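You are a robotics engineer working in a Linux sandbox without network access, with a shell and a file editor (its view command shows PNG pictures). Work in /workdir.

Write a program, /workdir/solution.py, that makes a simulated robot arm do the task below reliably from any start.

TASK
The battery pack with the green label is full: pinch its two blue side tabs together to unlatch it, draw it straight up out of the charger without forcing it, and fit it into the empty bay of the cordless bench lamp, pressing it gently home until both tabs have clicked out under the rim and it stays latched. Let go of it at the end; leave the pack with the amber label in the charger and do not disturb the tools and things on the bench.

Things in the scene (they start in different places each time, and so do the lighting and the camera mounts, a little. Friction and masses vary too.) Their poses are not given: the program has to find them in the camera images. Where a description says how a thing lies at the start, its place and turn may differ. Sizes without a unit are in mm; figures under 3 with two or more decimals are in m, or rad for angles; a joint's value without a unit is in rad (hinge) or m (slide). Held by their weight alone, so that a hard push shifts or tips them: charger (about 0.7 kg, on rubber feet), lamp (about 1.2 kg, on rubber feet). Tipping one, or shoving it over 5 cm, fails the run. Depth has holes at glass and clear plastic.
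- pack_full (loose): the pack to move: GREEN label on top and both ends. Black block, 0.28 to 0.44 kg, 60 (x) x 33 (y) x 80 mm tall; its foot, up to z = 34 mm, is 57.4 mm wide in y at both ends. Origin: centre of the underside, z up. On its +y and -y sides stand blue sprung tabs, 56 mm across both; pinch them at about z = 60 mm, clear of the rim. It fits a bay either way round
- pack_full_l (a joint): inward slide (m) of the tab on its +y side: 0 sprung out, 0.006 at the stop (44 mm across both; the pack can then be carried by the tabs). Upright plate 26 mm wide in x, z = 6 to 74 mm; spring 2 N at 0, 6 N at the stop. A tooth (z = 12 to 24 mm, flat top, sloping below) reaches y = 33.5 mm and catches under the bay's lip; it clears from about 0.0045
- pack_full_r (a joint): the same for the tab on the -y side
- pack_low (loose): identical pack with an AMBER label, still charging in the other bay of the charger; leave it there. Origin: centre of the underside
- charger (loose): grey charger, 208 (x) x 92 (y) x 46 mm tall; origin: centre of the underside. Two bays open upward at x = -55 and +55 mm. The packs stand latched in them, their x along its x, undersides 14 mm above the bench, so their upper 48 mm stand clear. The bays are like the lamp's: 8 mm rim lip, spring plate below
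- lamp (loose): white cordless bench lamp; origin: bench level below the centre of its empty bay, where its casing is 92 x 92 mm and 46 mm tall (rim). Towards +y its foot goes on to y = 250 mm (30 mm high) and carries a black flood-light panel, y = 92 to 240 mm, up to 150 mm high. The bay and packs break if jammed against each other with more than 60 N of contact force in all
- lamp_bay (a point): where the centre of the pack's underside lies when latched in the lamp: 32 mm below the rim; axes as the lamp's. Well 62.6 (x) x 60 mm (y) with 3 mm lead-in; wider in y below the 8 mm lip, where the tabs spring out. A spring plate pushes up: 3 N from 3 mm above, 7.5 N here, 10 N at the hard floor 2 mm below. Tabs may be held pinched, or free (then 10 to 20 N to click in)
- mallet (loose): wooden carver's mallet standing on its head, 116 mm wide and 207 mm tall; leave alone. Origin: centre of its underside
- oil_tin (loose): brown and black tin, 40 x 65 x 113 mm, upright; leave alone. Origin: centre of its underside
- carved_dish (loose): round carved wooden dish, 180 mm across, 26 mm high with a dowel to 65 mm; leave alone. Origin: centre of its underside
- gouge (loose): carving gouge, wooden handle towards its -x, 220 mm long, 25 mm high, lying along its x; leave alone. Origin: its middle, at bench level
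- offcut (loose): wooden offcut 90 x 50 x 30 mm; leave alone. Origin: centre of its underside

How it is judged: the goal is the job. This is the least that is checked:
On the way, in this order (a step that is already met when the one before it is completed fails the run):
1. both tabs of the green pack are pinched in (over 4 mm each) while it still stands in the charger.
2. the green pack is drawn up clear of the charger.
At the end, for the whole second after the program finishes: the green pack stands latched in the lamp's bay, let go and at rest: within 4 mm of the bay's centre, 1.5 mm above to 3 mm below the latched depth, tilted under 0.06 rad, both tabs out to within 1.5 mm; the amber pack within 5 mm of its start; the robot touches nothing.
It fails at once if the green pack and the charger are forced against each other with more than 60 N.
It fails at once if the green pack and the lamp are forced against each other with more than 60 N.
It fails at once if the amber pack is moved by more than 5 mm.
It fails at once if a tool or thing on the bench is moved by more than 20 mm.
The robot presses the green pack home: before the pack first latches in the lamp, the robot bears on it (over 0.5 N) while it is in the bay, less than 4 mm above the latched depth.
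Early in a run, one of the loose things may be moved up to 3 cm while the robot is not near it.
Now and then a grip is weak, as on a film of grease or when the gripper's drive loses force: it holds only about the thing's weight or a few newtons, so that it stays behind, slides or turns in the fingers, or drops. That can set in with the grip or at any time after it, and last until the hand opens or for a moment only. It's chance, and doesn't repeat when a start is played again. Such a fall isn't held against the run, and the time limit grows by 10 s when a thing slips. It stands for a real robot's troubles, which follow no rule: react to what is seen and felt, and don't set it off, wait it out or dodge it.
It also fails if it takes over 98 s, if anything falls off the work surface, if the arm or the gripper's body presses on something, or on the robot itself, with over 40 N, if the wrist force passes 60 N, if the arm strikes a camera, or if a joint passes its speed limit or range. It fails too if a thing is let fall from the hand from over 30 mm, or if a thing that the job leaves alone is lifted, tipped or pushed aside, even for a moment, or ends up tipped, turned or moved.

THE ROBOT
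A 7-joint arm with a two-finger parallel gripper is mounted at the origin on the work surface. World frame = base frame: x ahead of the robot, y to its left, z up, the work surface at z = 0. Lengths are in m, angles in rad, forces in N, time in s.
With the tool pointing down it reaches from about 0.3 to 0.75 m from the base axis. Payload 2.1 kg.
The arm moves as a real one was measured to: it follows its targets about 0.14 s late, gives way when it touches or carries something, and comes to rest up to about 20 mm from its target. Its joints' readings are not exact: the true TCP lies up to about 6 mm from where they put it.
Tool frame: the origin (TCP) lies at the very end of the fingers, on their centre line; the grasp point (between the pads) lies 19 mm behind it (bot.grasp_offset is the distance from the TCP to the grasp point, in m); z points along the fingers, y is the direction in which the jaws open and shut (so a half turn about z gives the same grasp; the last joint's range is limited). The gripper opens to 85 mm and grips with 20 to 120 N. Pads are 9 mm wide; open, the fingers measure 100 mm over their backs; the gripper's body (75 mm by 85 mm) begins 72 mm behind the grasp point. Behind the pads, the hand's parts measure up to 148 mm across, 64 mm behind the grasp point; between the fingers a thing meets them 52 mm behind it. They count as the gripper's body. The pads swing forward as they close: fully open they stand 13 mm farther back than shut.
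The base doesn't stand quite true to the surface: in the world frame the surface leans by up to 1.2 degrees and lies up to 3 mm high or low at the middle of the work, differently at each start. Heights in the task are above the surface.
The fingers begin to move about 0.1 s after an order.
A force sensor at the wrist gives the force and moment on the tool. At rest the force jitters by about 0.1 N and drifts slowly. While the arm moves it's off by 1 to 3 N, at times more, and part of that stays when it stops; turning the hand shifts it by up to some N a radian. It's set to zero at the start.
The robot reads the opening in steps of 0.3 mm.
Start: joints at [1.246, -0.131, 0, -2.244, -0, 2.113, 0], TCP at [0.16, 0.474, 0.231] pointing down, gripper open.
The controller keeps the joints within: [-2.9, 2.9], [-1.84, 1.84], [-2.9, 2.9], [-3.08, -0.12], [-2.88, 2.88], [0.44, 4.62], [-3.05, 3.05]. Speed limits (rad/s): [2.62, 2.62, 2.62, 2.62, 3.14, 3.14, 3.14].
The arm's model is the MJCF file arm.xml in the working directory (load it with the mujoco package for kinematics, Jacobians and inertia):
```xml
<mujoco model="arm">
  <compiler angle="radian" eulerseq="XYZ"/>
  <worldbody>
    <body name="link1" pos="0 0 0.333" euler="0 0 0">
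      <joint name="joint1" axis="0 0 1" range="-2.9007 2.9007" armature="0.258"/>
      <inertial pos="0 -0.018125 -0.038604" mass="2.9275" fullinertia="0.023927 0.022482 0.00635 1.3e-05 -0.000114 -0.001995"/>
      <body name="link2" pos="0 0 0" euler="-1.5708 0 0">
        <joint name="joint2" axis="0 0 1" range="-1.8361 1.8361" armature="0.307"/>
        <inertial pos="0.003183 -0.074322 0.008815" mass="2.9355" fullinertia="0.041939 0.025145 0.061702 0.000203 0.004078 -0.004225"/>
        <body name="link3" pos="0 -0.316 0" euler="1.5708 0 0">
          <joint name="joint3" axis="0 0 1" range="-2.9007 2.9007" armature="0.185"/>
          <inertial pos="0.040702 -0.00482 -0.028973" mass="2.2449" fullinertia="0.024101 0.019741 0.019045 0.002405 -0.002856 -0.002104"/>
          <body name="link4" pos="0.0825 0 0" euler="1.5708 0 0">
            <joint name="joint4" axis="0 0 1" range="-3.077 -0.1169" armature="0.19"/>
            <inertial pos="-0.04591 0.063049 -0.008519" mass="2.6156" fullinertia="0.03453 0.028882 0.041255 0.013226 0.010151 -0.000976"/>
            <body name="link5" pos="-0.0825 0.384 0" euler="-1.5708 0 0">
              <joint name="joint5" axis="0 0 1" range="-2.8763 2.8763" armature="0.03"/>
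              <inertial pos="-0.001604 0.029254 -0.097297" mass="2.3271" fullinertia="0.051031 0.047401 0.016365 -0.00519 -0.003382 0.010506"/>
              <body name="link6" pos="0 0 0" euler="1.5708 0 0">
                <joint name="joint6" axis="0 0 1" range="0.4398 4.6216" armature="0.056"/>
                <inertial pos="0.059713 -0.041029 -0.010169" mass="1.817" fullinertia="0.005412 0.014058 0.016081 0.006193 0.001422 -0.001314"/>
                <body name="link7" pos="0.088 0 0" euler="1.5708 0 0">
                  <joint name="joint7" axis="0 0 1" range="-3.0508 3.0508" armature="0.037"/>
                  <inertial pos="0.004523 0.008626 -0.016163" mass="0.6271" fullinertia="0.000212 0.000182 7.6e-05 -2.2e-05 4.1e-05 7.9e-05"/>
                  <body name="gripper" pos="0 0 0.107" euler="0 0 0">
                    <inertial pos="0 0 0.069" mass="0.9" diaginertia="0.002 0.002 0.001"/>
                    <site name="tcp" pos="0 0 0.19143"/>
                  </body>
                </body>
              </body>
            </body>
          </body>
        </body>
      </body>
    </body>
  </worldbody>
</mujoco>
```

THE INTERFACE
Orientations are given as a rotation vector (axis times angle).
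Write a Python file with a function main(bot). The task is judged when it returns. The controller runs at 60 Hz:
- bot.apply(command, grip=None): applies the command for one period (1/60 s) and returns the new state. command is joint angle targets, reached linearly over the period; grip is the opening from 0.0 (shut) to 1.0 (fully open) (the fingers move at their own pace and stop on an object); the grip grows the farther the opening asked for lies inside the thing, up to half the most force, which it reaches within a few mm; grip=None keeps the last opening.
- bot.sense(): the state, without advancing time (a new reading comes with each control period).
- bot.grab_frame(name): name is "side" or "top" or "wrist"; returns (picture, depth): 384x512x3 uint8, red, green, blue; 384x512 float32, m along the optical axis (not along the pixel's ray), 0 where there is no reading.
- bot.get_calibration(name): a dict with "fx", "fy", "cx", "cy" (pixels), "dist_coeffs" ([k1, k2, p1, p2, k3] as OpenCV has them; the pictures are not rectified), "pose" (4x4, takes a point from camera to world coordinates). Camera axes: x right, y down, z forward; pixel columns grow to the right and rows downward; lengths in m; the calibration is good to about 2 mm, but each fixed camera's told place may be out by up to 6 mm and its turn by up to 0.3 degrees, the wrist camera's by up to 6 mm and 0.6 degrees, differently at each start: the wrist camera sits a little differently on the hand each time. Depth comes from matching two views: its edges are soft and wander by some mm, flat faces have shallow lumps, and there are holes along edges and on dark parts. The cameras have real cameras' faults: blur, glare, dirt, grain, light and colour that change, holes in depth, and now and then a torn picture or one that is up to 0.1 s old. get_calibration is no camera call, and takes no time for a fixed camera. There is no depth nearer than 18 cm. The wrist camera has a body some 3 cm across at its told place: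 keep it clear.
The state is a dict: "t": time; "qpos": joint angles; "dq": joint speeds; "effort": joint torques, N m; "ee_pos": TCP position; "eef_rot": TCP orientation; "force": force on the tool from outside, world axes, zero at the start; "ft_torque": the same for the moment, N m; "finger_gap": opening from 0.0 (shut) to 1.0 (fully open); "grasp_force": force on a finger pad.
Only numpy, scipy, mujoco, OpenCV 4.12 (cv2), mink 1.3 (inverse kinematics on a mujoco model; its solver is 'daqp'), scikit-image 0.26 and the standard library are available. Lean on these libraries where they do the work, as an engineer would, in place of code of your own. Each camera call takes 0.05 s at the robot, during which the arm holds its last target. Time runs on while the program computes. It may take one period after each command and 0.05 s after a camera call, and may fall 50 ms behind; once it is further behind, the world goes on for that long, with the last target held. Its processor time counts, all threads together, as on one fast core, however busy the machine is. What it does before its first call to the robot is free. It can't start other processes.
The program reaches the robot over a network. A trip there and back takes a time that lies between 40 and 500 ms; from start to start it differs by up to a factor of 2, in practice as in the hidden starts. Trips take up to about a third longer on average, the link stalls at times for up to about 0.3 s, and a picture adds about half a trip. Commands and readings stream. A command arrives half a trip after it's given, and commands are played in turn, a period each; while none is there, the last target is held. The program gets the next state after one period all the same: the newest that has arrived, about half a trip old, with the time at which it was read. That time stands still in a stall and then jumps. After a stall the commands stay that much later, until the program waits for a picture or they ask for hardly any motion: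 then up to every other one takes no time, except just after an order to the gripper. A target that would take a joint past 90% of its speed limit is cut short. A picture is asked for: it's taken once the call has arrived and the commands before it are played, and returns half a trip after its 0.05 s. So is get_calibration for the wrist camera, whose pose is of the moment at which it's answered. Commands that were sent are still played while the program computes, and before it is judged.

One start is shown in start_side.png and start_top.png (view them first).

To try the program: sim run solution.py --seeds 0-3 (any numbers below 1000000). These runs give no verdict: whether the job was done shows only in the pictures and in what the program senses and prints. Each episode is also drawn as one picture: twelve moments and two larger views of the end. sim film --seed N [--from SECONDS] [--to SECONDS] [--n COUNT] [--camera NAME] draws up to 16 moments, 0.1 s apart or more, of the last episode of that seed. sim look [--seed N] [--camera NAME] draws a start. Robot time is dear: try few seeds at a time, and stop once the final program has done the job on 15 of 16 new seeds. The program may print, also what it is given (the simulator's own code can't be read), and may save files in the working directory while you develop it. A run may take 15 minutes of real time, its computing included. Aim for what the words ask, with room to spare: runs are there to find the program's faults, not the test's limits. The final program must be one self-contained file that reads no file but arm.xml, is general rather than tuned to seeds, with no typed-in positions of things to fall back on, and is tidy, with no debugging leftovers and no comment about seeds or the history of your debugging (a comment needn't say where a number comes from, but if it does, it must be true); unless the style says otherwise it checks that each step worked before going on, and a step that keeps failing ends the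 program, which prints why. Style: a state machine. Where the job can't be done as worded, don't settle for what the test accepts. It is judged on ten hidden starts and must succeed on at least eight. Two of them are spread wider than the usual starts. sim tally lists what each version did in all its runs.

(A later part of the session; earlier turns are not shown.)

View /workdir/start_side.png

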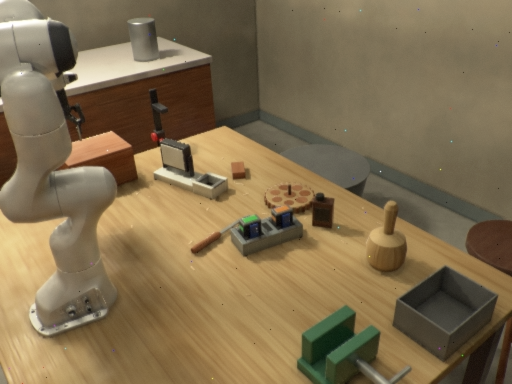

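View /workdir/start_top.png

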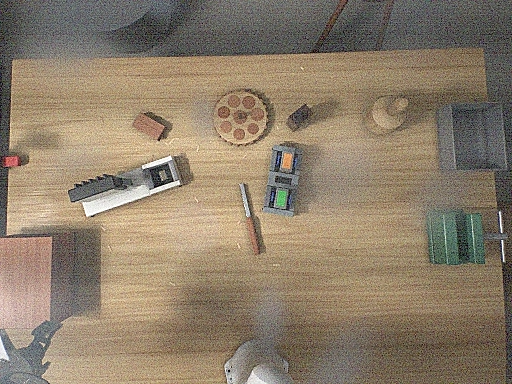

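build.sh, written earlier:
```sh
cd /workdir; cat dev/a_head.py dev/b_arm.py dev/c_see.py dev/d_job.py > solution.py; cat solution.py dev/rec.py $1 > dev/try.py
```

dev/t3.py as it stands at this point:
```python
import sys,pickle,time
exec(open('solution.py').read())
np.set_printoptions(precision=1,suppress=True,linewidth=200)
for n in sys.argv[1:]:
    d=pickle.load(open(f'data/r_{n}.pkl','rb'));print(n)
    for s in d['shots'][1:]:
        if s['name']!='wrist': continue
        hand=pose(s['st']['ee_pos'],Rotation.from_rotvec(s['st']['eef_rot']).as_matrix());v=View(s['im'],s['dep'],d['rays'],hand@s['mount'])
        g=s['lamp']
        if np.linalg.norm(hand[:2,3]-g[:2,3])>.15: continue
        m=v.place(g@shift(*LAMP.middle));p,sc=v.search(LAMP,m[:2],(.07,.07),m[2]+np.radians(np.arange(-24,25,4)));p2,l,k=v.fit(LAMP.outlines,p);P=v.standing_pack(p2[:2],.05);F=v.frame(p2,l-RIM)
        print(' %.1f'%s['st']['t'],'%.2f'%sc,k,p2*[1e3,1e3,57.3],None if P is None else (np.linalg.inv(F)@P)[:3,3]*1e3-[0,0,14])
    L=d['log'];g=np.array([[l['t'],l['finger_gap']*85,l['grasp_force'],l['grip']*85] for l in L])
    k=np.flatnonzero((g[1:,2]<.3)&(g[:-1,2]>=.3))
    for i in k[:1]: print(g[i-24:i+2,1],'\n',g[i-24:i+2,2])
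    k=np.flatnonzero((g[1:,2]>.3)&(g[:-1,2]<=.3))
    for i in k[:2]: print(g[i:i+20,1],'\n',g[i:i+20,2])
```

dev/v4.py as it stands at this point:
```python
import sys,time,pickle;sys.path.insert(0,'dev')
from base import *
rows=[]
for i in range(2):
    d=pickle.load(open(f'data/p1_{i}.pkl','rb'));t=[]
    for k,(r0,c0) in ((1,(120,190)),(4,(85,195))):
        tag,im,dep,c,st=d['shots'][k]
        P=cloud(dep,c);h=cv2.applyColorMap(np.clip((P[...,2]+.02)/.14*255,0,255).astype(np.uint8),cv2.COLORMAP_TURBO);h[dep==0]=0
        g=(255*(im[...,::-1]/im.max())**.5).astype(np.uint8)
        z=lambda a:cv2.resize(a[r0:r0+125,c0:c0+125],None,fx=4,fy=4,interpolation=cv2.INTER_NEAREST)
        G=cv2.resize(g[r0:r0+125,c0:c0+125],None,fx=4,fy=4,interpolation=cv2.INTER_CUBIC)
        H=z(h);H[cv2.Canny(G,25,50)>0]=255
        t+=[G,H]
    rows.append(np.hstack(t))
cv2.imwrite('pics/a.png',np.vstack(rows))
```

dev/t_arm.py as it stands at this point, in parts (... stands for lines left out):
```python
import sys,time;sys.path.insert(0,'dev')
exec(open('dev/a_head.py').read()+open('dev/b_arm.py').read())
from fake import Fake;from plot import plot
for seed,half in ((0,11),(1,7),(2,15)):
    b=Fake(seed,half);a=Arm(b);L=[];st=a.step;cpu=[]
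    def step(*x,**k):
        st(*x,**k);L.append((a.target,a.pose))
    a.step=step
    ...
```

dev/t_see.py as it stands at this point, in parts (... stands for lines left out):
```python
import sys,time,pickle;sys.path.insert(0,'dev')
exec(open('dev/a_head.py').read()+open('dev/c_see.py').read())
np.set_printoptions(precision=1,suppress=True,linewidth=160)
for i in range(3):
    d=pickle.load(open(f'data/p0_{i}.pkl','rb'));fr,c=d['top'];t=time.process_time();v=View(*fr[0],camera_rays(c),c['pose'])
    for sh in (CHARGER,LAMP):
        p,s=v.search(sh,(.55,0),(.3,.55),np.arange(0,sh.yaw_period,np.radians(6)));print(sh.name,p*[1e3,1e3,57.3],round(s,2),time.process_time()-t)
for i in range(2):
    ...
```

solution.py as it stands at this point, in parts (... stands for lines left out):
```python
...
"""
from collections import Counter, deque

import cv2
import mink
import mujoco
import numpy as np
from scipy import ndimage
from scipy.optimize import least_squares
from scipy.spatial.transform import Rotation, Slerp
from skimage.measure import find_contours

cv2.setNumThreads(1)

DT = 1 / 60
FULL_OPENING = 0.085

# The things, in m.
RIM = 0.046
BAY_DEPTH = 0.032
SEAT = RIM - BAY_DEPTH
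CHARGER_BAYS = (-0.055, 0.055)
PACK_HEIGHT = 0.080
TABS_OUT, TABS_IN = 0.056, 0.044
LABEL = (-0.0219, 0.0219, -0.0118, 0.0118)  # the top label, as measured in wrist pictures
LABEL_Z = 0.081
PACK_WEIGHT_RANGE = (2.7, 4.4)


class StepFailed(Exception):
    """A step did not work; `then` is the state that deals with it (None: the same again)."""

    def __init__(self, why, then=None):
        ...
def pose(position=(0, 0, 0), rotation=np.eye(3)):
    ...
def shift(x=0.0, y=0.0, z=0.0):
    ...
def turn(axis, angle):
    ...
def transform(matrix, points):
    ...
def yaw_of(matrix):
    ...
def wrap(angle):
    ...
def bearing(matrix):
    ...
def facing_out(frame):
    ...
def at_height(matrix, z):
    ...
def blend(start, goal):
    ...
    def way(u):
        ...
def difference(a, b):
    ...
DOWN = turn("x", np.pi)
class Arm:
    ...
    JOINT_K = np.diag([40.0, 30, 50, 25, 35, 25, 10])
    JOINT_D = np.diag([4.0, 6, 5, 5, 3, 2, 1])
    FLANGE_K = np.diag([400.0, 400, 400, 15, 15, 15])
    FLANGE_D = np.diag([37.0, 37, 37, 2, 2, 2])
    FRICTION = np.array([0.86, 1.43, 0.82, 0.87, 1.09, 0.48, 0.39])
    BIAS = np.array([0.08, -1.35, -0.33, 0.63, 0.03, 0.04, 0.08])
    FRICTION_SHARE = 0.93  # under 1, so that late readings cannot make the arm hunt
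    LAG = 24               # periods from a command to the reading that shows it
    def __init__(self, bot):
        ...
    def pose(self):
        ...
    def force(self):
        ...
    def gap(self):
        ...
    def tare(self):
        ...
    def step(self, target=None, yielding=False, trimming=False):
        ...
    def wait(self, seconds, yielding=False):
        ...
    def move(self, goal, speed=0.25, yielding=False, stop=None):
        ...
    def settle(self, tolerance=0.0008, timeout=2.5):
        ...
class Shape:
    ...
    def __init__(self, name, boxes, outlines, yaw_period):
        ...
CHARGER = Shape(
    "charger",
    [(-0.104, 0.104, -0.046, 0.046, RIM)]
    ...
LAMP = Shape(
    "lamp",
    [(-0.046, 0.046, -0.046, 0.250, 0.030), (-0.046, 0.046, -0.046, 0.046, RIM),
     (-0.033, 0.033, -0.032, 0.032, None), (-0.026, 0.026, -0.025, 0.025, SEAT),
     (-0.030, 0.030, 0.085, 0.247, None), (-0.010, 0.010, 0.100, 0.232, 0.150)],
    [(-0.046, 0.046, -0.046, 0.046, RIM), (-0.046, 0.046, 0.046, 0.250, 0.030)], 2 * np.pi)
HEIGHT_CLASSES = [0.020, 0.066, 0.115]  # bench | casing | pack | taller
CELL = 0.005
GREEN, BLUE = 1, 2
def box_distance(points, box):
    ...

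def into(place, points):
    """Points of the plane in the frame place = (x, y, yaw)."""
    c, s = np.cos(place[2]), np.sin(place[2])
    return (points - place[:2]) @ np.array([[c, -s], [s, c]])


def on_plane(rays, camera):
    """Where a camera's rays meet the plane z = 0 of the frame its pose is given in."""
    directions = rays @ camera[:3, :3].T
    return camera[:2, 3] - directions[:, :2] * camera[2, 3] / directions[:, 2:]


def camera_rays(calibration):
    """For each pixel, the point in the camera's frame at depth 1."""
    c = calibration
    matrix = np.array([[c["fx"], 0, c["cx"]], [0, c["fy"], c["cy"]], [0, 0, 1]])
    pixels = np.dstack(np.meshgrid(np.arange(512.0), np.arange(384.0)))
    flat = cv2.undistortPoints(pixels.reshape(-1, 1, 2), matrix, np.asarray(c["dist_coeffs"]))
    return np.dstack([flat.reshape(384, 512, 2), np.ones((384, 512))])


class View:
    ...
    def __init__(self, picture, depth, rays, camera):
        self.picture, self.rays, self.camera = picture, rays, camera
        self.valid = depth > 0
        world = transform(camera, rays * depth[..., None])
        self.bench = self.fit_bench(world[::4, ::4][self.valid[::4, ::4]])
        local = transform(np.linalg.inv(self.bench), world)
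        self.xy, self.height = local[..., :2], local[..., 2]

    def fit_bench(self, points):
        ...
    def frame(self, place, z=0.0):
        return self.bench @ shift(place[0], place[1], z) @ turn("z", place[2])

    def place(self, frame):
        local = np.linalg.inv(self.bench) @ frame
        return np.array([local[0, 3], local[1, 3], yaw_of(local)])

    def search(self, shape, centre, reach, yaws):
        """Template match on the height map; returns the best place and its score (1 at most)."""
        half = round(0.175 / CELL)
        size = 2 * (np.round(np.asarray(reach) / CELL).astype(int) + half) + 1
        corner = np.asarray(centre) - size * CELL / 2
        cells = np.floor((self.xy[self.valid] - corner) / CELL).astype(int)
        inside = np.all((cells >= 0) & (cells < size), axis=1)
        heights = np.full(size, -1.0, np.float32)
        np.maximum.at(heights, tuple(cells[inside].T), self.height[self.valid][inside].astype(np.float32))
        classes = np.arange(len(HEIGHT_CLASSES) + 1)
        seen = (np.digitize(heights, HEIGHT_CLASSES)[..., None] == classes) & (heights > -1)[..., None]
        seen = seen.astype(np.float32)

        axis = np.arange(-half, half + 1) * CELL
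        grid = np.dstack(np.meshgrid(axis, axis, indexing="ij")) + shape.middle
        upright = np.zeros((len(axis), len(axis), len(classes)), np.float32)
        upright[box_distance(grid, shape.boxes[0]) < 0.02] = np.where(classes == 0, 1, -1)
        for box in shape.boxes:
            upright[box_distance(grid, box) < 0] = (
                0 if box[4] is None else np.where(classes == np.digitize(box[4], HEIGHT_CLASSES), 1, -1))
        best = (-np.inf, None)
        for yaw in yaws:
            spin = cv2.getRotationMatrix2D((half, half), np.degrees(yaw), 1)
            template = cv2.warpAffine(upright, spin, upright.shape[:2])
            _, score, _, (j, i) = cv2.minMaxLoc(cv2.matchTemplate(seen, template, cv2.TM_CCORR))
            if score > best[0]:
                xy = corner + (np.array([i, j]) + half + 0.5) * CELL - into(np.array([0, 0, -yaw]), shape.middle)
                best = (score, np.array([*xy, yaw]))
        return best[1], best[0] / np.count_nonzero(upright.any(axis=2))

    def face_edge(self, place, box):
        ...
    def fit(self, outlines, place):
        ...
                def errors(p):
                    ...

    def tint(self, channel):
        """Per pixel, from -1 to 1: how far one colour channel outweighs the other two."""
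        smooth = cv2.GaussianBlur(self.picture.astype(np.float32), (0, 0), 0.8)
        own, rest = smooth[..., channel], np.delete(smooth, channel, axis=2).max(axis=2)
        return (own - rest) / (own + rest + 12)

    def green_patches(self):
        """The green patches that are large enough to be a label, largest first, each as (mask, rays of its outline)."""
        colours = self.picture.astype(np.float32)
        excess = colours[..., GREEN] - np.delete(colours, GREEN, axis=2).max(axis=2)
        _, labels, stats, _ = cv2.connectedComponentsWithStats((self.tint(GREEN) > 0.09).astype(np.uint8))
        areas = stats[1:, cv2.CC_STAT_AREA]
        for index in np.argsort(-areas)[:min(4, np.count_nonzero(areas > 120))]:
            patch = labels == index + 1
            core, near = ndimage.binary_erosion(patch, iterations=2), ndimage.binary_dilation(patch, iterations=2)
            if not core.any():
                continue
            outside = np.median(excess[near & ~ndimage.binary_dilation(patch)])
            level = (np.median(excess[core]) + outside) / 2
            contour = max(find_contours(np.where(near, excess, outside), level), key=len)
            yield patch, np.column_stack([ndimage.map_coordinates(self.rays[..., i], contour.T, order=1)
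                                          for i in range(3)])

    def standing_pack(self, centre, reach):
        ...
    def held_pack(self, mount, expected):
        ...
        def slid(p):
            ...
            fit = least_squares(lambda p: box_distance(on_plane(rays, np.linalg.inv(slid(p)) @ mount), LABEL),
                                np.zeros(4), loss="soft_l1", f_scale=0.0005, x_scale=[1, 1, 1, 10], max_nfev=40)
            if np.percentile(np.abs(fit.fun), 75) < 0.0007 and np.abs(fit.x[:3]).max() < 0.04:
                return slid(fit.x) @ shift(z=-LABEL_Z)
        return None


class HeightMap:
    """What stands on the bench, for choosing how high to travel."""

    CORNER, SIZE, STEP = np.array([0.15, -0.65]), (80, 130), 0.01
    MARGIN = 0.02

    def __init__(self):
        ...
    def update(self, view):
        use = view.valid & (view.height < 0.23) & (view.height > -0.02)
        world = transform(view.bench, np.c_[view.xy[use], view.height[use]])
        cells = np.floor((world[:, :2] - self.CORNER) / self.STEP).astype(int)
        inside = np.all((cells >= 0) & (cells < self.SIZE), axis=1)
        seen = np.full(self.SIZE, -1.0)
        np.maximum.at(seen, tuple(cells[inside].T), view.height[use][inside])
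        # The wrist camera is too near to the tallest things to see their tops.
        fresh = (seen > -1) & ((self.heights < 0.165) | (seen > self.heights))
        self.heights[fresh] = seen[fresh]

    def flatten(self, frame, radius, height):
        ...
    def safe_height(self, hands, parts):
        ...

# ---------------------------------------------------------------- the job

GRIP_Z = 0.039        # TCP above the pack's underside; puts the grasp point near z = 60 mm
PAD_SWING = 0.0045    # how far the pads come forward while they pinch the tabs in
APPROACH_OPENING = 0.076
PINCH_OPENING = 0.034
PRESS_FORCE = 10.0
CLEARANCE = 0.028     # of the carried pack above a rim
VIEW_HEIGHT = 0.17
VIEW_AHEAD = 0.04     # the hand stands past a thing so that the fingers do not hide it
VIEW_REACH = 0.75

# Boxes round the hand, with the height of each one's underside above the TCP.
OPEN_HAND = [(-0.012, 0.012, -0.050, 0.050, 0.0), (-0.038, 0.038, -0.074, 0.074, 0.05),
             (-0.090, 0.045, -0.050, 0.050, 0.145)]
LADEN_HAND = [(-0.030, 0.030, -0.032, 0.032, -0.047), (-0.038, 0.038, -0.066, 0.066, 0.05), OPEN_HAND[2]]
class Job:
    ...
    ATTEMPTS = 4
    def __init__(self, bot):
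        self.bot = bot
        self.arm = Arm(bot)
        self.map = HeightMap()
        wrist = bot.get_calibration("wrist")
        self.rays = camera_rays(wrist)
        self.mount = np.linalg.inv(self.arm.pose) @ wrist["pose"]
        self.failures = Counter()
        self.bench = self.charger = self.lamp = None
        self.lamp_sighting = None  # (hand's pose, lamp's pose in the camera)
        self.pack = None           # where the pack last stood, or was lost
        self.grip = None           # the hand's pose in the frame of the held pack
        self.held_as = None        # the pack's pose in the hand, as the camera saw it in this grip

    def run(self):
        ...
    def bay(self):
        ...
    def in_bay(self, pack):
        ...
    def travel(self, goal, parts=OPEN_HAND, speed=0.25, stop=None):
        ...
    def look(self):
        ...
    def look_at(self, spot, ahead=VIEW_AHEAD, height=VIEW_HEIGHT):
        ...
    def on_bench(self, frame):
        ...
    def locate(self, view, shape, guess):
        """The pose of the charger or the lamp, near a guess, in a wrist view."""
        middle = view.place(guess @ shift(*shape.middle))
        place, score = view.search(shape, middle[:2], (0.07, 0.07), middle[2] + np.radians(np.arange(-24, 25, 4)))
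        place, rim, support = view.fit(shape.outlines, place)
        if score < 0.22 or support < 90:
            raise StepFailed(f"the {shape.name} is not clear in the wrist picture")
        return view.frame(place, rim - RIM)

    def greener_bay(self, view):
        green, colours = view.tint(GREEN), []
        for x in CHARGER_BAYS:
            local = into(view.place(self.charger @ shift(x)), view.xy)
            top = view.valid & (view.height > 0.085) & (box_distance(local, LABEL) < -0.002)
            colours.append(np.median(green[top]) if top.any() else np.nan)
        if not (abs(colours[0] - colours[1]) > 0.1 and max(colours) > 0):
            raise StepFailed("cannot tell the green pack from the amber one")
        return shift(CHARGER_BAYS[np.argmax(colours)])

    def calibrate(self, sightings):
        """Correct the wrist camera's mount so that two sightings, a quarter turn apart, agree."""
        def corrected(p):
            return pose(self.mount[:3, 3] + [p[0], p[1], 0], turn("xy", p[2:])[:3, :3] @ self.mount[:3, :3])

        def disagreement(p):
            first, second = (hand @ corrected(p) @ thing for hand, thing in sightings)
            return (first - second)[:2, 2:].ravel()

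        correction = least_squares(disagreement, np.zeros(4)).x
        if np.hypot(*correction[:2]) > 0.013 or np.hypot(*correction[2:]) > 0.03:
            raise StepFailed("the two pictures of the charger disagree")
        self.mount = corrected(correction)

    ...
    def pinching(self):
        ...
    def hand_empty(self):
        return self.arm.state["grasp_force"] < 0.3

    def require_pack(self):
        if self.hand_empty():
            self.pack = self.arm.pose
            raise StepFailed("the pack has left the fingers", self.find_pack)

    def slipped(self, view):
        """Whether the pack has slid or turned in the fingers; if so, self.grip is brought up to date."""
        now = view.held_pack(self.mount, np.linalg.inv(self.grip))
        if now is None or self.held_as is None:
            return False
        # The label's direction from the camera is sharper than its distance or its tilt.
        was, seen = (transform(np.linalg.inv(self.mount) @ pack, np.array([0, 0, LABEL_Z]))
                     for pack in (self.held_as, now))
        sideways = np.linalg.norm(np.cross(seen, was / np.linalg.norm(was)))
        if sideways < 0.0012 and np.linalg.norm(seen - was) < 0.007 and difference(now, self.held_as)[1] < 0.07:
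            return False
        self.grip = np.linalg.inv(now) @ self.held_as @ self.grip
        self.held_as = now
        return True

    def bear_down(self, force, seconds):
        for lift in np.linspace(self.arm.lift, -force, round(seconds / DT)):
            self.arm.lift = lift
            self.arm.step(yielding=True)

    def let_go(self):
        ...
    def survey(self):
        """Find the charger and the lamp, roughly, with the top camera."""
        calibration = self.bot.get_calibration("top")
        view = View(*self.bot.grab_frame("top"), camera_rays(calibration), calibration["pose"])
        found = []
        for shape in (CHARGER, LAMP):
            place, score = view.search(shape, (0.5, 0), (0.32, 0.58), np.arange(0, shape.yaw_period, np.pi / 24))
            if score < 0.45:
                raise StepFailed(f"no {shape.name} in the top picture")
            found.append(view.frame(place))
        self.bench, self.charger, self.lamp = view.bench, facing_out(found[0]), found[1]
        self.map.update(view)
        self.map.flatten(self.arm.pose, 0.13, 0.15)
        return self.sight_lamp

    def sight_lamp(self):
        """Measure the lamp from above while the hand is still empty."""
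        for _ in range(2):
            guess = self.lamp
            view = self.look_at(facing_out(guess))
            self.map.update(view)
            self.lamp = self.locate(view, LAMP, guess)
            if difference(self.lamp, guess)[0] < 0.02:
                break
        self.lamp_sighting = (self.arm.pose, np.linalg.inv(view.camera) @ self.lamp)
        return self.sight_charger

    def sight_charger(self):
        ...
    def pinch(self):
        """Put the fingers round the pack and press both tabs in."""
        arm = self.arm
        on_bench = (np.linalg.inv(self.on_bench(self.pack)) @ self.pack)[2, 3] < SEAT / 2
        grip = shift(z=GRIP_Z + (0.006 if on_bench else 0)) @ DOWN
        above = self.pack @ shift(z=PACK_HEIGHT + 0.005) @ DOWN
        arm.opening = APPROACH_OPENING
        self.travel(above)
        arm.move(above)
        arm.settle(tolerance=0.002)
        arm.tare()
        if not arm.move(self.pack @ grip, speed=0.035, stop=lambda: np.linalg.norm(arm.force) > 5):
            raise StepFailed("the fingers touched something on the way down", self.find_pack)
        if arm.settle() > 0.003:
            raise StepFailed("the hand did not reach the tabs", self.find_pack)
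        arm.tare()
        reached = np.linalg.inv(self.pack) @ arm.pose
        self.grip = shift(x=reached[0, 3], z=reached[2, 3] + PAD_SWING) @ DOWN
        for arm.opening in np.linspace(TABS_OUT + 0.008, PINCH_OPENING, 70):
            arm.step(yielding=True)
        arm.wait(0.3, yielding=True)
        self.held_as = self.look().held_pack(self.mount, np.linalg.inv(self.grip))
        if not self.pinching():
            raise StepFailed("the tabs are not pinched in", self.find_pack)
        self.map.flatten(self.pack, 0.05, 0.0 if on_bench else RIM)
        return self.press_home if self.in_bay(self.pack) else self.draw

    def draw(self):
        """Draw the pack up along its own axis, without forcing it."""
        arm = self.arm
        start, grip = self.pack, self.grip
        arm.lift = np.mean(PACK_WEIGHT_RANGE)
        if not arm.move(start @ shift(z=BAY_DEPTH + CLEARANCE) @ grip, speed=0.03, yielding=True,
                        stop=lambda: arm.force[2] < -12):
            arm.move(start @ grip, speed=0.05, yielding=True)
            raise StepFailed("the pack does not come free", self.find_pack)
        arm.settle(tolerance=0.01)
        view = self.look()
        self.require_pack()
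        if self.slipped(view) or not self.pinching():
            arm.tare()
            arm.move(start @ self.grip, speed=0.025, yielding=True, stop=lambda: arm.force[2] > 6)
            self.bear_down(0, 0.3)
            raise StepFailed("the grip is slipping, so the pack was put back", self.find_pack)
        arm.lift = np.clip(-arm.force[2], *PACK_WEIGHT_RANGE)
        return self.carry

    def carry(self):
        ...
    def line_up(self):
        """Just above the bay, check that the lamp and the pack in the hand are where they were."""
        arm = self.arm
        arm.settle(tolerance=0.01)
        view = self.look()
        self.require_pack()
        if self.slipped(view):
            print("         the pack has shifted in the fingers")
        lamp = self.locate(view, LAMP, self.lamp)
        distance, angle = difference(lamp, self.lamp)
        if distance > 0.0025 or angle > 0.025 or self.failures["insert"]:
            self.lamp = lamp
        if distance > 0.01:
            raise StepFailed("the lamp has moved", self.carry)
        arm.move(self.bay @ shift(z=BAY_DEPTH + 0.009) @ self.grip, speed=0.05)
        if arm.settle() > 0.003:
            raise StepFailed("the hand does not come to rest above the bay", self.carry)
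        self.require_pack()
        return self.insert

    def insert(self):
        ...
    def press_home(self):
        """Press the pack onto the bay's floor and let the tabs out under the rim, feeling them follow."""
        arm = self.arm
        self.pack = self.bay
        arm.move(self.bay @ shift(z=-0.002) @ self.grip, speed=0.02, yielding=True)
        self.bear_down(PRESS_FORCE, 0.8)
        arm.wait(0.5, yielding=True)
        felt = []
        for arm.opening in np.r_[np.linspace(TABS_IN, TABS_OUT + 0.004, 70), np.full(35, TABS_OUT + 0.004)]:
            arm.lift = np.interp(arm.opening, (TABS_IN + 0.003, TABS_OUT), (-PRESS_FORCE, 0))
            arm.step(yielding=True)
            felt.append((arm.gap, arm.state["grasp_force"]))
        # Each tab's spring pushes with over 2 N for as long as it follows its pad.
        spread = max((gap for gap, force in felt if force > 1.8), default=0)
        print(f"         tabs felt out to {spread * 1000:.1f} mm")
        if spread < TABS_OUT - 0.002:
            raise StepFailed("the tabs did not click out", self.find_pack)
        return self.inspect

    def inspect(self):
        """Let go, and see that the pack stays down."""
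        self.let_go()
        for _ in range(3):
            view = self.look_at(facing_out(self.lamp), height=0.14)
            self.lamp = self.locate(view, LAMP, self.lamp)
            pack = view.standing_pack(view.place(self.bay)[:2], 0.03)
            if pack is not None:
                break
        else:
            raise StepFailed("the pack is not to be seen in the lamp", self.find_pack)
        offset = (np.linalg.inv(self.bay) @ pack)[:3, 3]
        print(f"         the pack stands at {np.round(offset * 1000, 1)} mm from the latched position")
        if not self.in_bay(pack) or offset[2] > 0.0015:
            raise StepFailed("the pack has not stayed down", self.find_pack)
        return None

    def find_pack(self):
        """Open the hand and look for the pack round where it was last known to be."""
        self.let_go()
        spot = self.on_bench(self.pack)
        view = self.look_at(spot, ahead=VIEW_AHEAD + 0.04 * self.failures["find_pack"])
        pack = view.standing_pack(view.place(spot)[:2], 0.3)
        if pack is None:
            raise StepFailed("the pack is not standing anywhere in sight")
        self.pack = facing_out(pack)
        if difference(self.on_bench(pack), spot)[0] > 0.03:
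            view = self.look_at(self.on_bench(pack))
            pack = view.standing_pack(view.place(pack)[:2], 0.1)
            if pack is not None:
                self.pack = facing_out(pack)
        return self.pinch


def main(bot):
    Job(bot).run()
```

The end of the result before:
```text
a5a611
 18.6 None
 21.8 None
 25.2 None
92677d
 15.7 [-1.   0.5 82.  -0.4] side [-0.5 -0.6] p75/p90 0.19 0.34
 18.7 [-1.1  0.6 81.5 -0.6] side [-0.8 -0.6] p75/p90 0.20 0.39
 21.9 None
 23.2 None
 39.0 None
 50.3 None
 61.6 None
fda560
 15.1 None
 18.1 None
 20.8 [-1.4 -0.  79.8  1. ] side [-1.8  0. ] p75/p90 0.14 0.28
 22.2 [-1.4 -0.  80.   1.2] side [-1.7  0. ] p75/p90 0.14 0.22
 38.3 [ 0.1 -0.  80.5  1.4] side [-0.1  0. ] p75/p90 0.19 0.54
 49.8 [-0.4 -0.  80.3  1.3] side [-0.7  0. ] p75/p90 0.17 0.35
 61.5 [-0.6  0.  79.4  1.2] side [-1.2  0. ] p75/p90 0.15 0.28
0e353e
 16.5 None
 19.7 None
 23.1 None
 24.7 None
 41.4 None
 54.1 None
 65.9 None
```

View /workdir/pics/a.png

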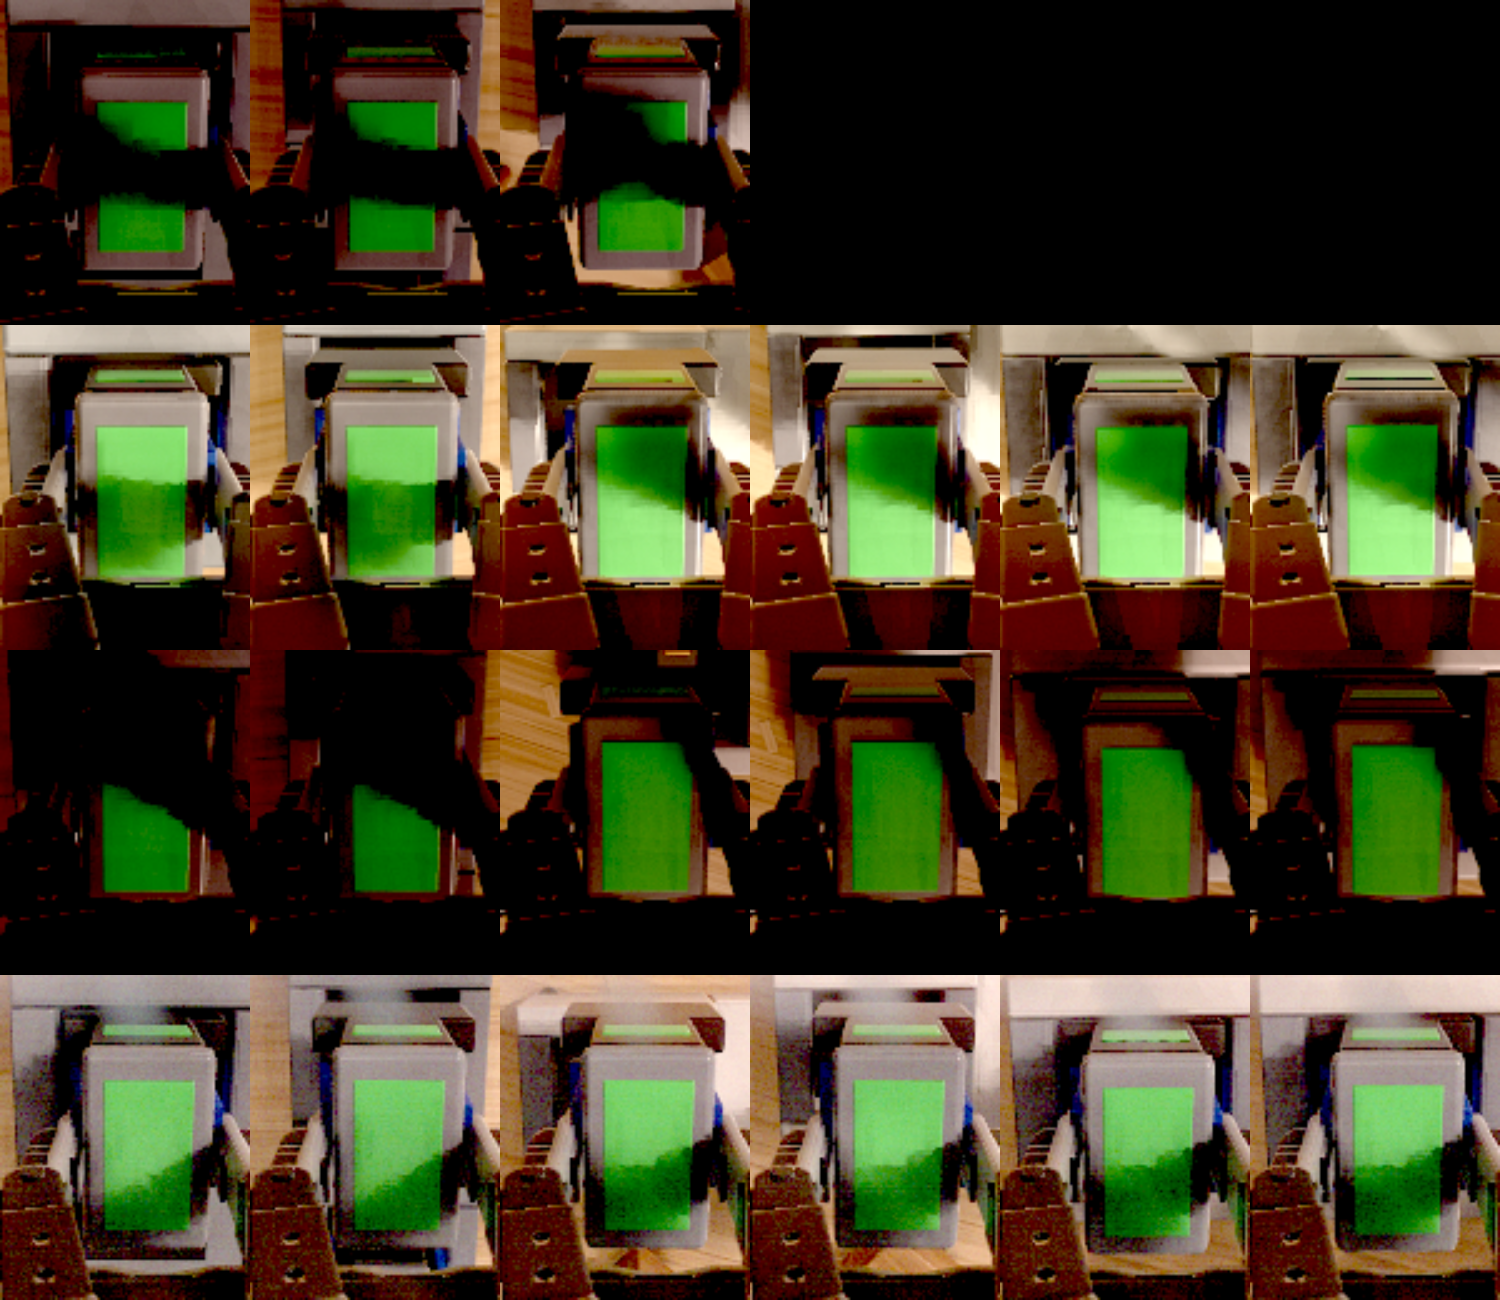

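```bash
cd /workdir; cat > dev/t5.py <<'E'
import sys,pickle,time
exec(open('solution.py').read())
np.set_printoptions(precision=1,suppress=True,linewidth=200)
rows=[]
for n in sys.argv[1:]:
    d=pickle.load(open(f'data/r_{n}.pkl','rb'));print(n);G=shift(z=.0435)@DOWN;row=[]
    for s in d['shots'][1:]:
        if s['name']!='wrist' or s['st']['grasp_force']<1 or s['st']['ee_pos'][2]<.09: continue
        P=transform(G@s['mount'],d['rays']*s['dep'][...,None])[s['dep']>0]*1e3
        P=P[(abs(P[:,1])<32)&(abs(P[:,0])<60)&(P[:,2]>-45)]
        im=np.full((360,400,3),255,np.uint8)
        f=lambda x,z:(int((x+60)*5),int(200-z*4)-20)
        cv2.rectangle(im,f(-30,0),f(30,34),(0,200,0))
        for p in P: cv2.circle(im,f(p[0],p[2]),1,(255,0,0) if abs(p[1])>17 else (0,0,255))
        row.append(im)
    rows.append(np.hstack((row+[row[0]*0]*6)[:3]))
cv2.imwrite('pics/a.png',np.vstack(rows))
E
python dev/t5.py a5a611 92677d fda560 0e353e 7f731a
```

View /workdir/pics/a.png

```text
a5a611
92677d
fda560
0e353e
7f731a
```

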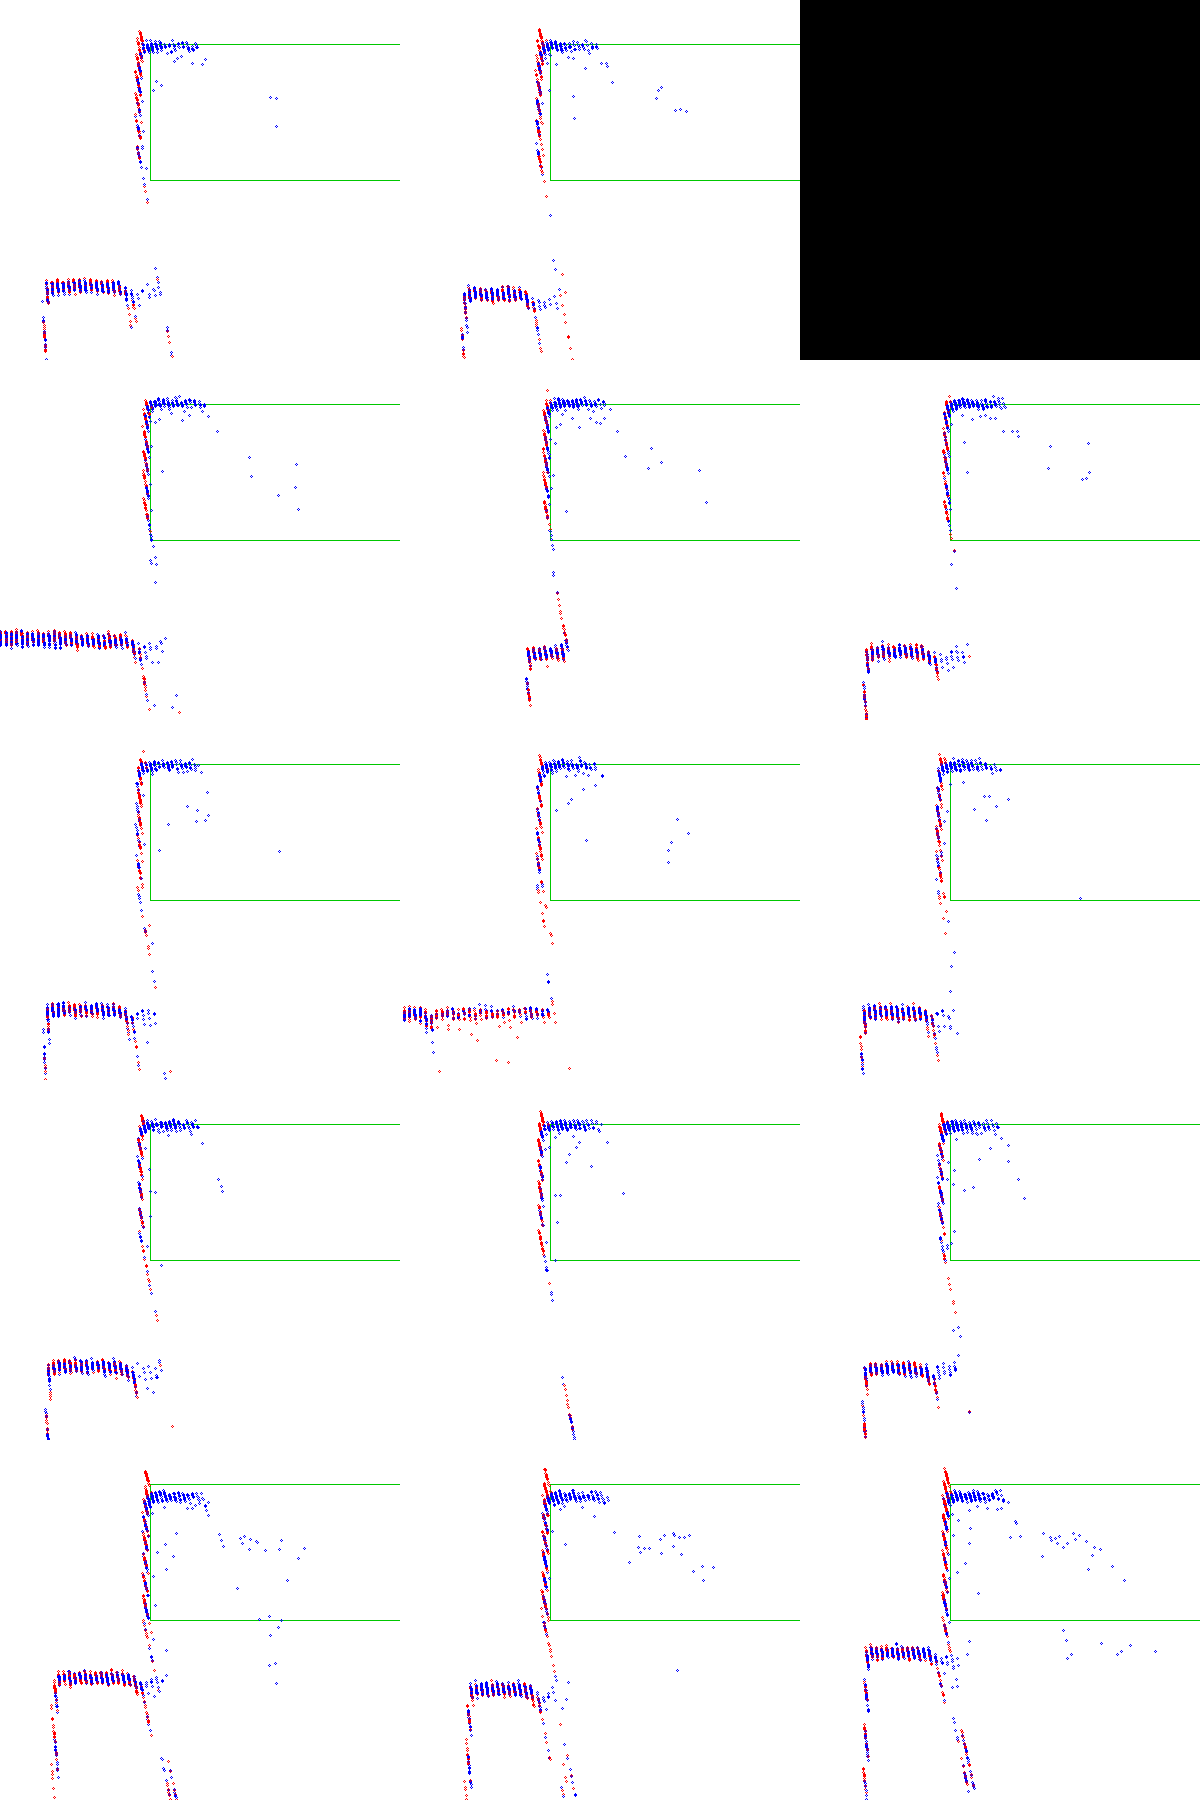

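```bash
cd /workdir; python - <<'E'
p='dev/a_head.py';s=open(p).read()
s=s.replace('''LABEL = (-0.0219, 0.0219, -0.0118, 0.0118)  # the top label, as measured in wrist pictures
LABEL_Z = 0.081
''','''PACK_TOP = (-0.030, 0.030, -0.0165, 0.0165)  # x0, x1, y0, y1
PACK_FOOT = (-0.030, 0.030, 0.0, 0.034)      # x0, x1, z0, z1
''').replace("from scipy import ndimage\n","").replace("from skimage.measure import find_contours\n","")
open(p,'w').write(s)

p='dev/c_see.py';s=open(p).read()
a=s.index('def on_plane');b=s.index('def camera_rays');s=s[:a]+s[b:]
s=s.replace("self.picture, self.rays, self.camera = picture, rays, camera","self.picture, self.camera = picture, camera")
s=s.replace('''        local = transform(np.linalg.inv(self.bench), world)
        self.xy, self.height = local[..., :2], local[..., 2]''','''        self.points = transform(np.linalg.inv(self.bench), world)
        self.xy, self.height = self.points[..., :2], self.points[..., 2]''')
s=s.replace("np.c_[view.xy[use], view.height[use]]","view.points[use]")
a=s.index('    def green_patches');b=s.index('class HeightMap')
s=s[:a]+'''    def bay_greenness(self, charger):
        """How green the top of the pack in each of the charger's bays is."""
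        green, tops = self.tint(GREEN), self.valid & (self.height > SEAT + PACK_HEIGHT - 0.015)
        on_pack = [box_distance(into(self.place(charger @ shift(x)), self.xy[tops]), PACK_TOP) < -0.005
                   for x in CHARGER_BAYS]
        return np.array([green[tops][mask].sum() / max(mask.sum(), 1) for mask in on_pack])

    def patches(self, channel, centre, reach):
        """The middles of the green or blue patches within reach of centre, largest first."""
        mask = self.valid & (self.tint(channel) > 0.12) & (np.linalg.norm(self.xy - centre, axis=2) < reach)
        _, labels, stats, _ = cv2.connectedComponentsWithStats(mask.astype(np.uint8))
        areas = stats[1:, cv2.CC_STAT_AREA]
        return [np.median(self.points[labels == index + 1], axis=0)
                for index in np.argsort(-areas)[:min(4, np.count_nonzero(areas > 25))]]

    def standing_pack(self, seed):
        """The pose of an upright or leaning pack whose top face holds the point seed, else None."""
        points = self.points[self.valid]
        points = points[np.linalg.norm(points - seed, axis=1) < 0.065]
        face = np.linalg.norm(points - seed, axis=1) < 0.012
        for band in (0.003, 0.002, 0.002):
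            if face.sum() < 40:
                return None
            middle = points[face].mean(axis=0)
            normal = np.linalg.svd(points[face] - middle, full_matrices=False)[2][2]
            normal *= np.sign(normal[2])
            face = (np.abs((points - middle) @ normal) < band) & (np.linalg.norm(points - middle, axis=1) < 0.04)
        if face.sum() < 40 or middle[2] < PACK_HEIGHT - 0.01 or normal[2] < np.cos(0.7):
            return None
        if normal[2] > np.cos(0.045):
            normal = np.array([0, 0, 1])
        plane = pose(middle, Rotation.align_vectors(normal, [0, 0, 1])[0].as_matrix())
        place, size = bounding_box(transform(np.linalg.inv(plane), points[face])[:, :2])
        if np.abs(size - 2 * np.array(PACK_TOP[1::2])).max() > 0.007:
            return None
        return self.bench @ plane @ shift(*place[:2], -PACK_HEIGHT) @ turn("z", place[2])

    def held_pack(self, expected):
        """How the held pack is displaced from the expected pose, or None if it does not show.

        The top of the pack is too near for depth, but the end face and the ledge of its foot
        are in range, and between flat pads it can only slide in x and z and turn about y.
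        """
        points = transform(np.linalg.inv(expected) @ self.bench, self.points[self.valid & (self.height > RIM + 0.01)])
        points = points[(np.abs(points[:, 0] + 0.03) < 0.03) & (np.abs(points[:, 1]) < 0.027)]
        end, sides = (points[mask][:, ::2] for mask in (np.abs(points[:, 1]) < 0.014, np.abs(points[:, 1]) > 0.019))
        if len(end) < 30 or len(sides) < 40:
            return None
        pivot = np.array([PACK_FOOT[0], PACK_FOOT[3] / 2])

        def errors(p):
            return np.r_[into(p, end)[:, 0], box_distance(into(p, sides) + pivot, PACK_FOOT)]

        start = [np.median(end[:, 0]), np.percentile(sides[:, 1], 75) - pivot[1], 0]
        fit = least_squares(errors, start, loss="cauchy", f_scale=0.0007, x_scale=[1, 1, 30])
        if np.median(np.abs(fit.fun)) > 0.001:
            return None
        pitch = -fit.x[2] if abs(fit.x[2]) > 0.05 else 0.0
        return shift(x=fit.x[0], z=fit.x[1]) @ turn("y", pitch) @ shift(x=-pivot[0], z=-pivot[1])


'''+s[b:]
s=s.replace('''def camera_rays''','''def bounding_box(points):
    """The smallest rectangle round points of the plane: its place, with x along it, and its size."""
    centre, size, degrees = cv2.minAreaRect(points.astype(np.float32) * 1000)
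    yaw = np.radians(degrees) + (np.pi / 2 if size[0] < size[1] else 0)
    return np.array([centre[0] / 1000, centre[1] / 1000, yaw]), np.sort(size)[::-1] / 1000


def camera_rays''')
open(p,'w').write(s)

p='dev/d_job.py';s=open(p).read()
def rep(a,b):
    global s
    assert a in s,a
    s=s.replace(a,b)
def between(a,b,new):
    global s
    i=s.index(a);j=s.index(b,i);s=s[:i]+new+s[j:]
rep("PRESS_FORCE = 10.0","PRESS_FORCE = 13.0")
rep("        self.held_as = None        # the pack's pose in the hand, as the camera saw it in this grip\n","")
rep("        self.lamp_sighting = None ","        self.greenness = None      # of the pack in each of the charger's bays, in the top picture\n        self.lamp_sighting = None ")
rep("score < 0.22 or support < 90","score < 0.18 or support < 70")
between("    def greener_bay","    def calibrate",'''    def greener_bay(self, view):
        greenness = self.greenness + view.bay_greenness(self.charger)
        if np.ptp(greenness) < 0.15:
            raise StepFailed("cannot tell the green pack from the amber one")
        return shift(CHARGER_BAYS[np.argmax(greenness)])

''')
between("    def slipped","    def bear_down",'''    def grip_held(self, view):
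        """Bring self.grip up to date from a picture; False if the pack has slid or turned."""
        moved = view.held_pack(self.arm.pose @ np.linalg.inv(self.grip))
        print("moved", None if moved is None else np.r_[moved[[0, 2], 3] * 1000, moved[0, 2] * 57.3])
        if moved is None:
            return False
        self.grip = np.linalg.inv(moved) @ self.grip
        return abs(moved[2, 3]) < 0.005 and abs(moved[0, 2]) < 0.06

''')
rep("        self.map.update(view)\n        self.map.flatten(self.arm.pose","        self.greenness = view.bay_greenness(self.charger)\n        self.map.update(view)\n        self.map.flatten(self.arm.pose")
rep('''        arm.wait(0.3, yielding=True)
        self.held_as = self.look().held_pack(self.mount, np.linalg.inv(self.grip))
        if not self.pinching():''','''        if not arm.wait(1.2, yielding=True, until=self.pinching):''')
rep("if self.slipped(view) or not self.pinching():","if not (self.grip_held(view) and self.pinching()):")
between("        if self.slipped(view):\n            print","        arm.move(self.bay @ shift(z=BAY_DEPTH + 0.009)",'''        if not self.grip_held(view):
            print("         the pack has shifted in the fingers")
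        guess, self.lamp = self.lamp, self.locate(view, LAMP, self.lamp)
        print("lamp", (np.linalg.inv(guess) @ self.lamp)[:3, 3] * 1000)
        if difference(self.lamp, guess)[0] > 0.003:
            raise StepFailed("the lamp is not where it was", self.carry)
''')
between("        felt = []","        return self.inspect",'''        felt = []
        for arm.opening in np.r_[np.linspace(TABS_IN, TABS_OUT + 0.004, 80), np.full(30, TABS_OUT + 0.004)]:
            arm.lift = np.interp(arm.opening, (TABS_IN, TABS_OUT - 0.002, TABS_OUT + 0.002), (-PRESS_FORCE, -6, 0))
            arm.step(yielding=True)
            felt.append((arm.gap, arm.state["grasp_force"]))
        # At 52.5 mm two sprung tabs bear on the pads with 3 N; a tab held in by the lip no longer does.
        spring = np.interp(0.0525, *np.transpose(felt))
        print(f"         the tabs spring out with {spring:.1f} N")
        if spring < 2.2:
            raise StepFailed("the tabs did not click out", self.find_pack)
''')
rep("pack = view.standing_pack(view.place(self.bay)[:2], 0.03)","pack = view.standing_pack(view.point(self.bay @ shift(z=PACK_HEIGHT)))")
between("    def find_pack","def main",'''    def find_pack(self):
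        """Open the hand and look for the pack round where it was last known to be."""
        self.let_go()
        spot, ahead = self.on_bench(self.pack), VIEW_AHEAD + 0.04 * self.failures["find_pack"]
        for _ in range(2):
            view = self.look_at(spot, ahead)
            seeds = view.patches(GREEN, view.place(spot)[:2], 0.25)
            pack = next((pack for pack in map(view.standing_pack, seeds) if pack is not None), None)
            if pack is None:
                raise StepFailed("the pack is not standing anywhere in sight")
            self.pack = facing_out(pack)
            if difference(self.on_bench(pack), spot)[0] < 0.03:
                break
            spot, ahead = self.on_bench(pack), VIEW_AHEAD
        print("pack", self.pack[:3, 2:].T, yaw_of(self.pack))
        return self.pinch


''')
open(p,'w').write(s)
p='dev/c_see.py';s=open(p).read()
rep("    def search(self",'''    def point(self, frame):
        return (np.linalg.inv(self.bench) @ frame)[:3, 3]

    def search(self''')
open(p,'w').write(s)
p='dev/b_arm.py';s=open(p).read()
between("    def wait","    def move",'''    def wait(self, seconds, yielding=False, until=None):
        """Hold the target; True if until() ended the wait early."""
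        for _ in range(round(seconds / DT)):
            self.step(yielding=yielding)
            if until is not None and until():
                return True
        return False

''')
open(p,'w').write(s)
E
cat > dev/hook_drop.py <<'E'
import os
_H = dict(f=0.15 + 0.7 * os.urandom(1)[0] / 255, n=0)
def _hook(r, c, g):
    j = r.job
    if j.grip is not None and j.pack is not None and _H['n'] < 30:
        a, b, p = j.pack[:2, 3], j.lamp[:2, 3], j.arm.target[:2, 3]
        if g < .45 and np.linalg.norm(p - a) > _H['f'] * np.linalg.norm(b - a) or _H['n']:
            if not _H['n']: print('HOOK drop at', _H['f'], p)
            _H['n'] += 1; g = .058 / .085
    return c, g
E
sh dev/build.sh dev/hook_drop.py; cat > dev/t6.py <<'E'
import sys,pickle,time
exec(open('solution.py').read())
np.set_printoptions(precision=1,suppress=True,linewidth=200)
for n in sys.argv[1:]:
    d=pickle.load(open(f'data/r_{n}.pkl','rb'));print(n);G=shift(z=.0435)@DOWN
    for s in d['shots'][1:]:
        if s['name']!='wrist': continue
        hand=pose(s['st']['ee_pos'],Rotation.from_rotvec(s['st']['eef_rot']).as_matrix());v=View(s['im'],s['dep'],d['rays'],hand@s['mount']);t=time.process_time()
        if s['st']['grasp_force']>1:
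            if s['st']['ee_pos'][2]<.09: continue
            m=v.held_pack(hand@np.linalg.inv(G));print('  held %.1f'%s['st']['t'],None if m is None else np.r_[m[[0,2],3]*1e3,m[0,2]*57.3],'%.3f'%(time.process_time()-t))
        else:
            P=[v.standing_pack(x) for x in v.patches(GREEN,hand[:2,3],.15)]
            ref=min((s['lamp'],s['charger']),key=lambda F:np.linalg.norm(F[:2,3]-hand[:2,3]))
            print('  free %.1f'%s['st']['t'],[None if p is None else np.r_[(np.linalg.inv(ref)@p)[:3,3]*1e3,np.degrees(wrap(2*(yaw_of(p)-yaw_of(ref)))/2)] for p in P],v.bay_greenness(s['charger']),'%.3f'%(time.process_time()-t))
E
python dev/t6.py a5a611 92677d fda560 0e353e 7f731a
```

```text
a5a611
  free 4.9 [] [0. 0.] 0.029
  free 6.4 [] [0. 0.] 0.027
  free 9.6 [array([-59.5,  -0.7,  15.9,   4. ]), None] [ 0.5 -0.5] 0.044
  free 12.4 [array([-53.7,  -0.6,  14. ,  -0.6])] [ 0.6 -0.5] 0.035
  held 21.8 [-2.2 -0.6  0. ] 0.004
  held 25.2 [-2.1 -0.6  0. ] 0.004
  free 34.8 [array([-1.6,  0.7, 14.8, -0.2])] [0. 0.] 0.036
92677d
  free 3.7 [] [0. 0.] 0.027
  free 7.2 [array([55. ,  3.9, 17.4,  3.7]), None] [-0.3  0.3] 0.041
  free 9.9 [array([55.8, -2. , 14.9, -1. ])] [-0.3  0.4] 0.036
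  held 18.7 [-0.8  0.1  0. ] 0.004
  held 21.9 [-0.7  0.1  0. ] 0.004
  held 23.2 [-0.7  0.   0. ] 0.004
  free 33.0 [array([-0.2,  0.7, 14.5,  0. ])] [0. 0.] 0.034
  free 45.1 [array([-0.9,  0.6, 14.5,  1.2])] [0. 0.] 0.035
  free 56.4 [array([-1.1,  1.2, 14.5,  0.1])] [0. 0.] 0.035
  free 67.6 [array([-1.6,  1.3, 14.6,  0.6])] [0. 0.] 0.035
fda560
  free 3.8 [] [0. 0.] 0.036
  free 6.8 [array([-57.2,   0.6,  19.1,   2.6]), None] [ 0.6 -0.7] 0.054
  free 9.3 [array([-61.4,  -1.6,  14.3,  -0.8])] [ 0.6 -0.6] 0.044
  held 18.1 [-2.1 -0.4  0. ] 0.006
  held 20.8 [-2.  -0.4  0. ] 0.005
  held 22.2 [-2.2 -0.6  0. ] 0.005
  free 32.5 [array([-1.2, -1.3, 14.5,  0.6])] [0. 0.] 0.045
  free 44.6 [array([-2. , -1. , 14.6,  0.6])] [0. 0.] 0.045
  free 56.0 [array([-0.8, -0.2, 15.6, -0.8])] [0. 0.] 0.045
0e353e
  free 4.5 [] [0. 0.] 0.027
  free 7.6 [array([-54.1,   4.2,  17.9,  -1.4])] [ 0.2 -0.3] 0.034
  free 10.3 [array([-55. ,   2.7,  14.2,  -0.6])] [ 0.3 -0.3] 0.033
  held 19.7 [-1.8 -0.4  0. ] 0.004
  held 23.1 [-1.8 -0.4  0. ] 0.004
  held 24.7 [-1.7 -0.4  0. ] 0.004
  free 34.8 [array([-0.8,  0.4, 14.8, -0.7])] [0. 0.] 0.034
  free 48.0 [array([-0.9, -0.1, 15. , -0.8])] [0. 0.] 0.035
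  free 60.5 [array([-0.5, -0. , 14.9, -0.8])] [0. 0.] 0.034
7f731a
  free 4.3 [] [ 0.  -0.2] 0.027
  free 5.9 [] [-0.1 -0.3] 0.027
  free 8.7 [array([-65.3, -15.7,  21. ,  -0.2]), None] [ 0.2 -0.6] 0.043
  free 11.4 [array([-46.2,   0.2,  14.3,   0.9])] [ 0.5 -0.5] 0.034
  held 21.2 [-0.8 -3.2  0. ] 0.004
  held 24.1 [-1.  -3.1  0. ] 0.003
  held 26.9 [-1.  -3.2  0. ] 0.004
  free 35.7 [] [0. 0.] 0.025
  free 38.6 [array([-0.4,  0.3, 14.9,  0.1])] [ 0.  -0.7] 0.036
```

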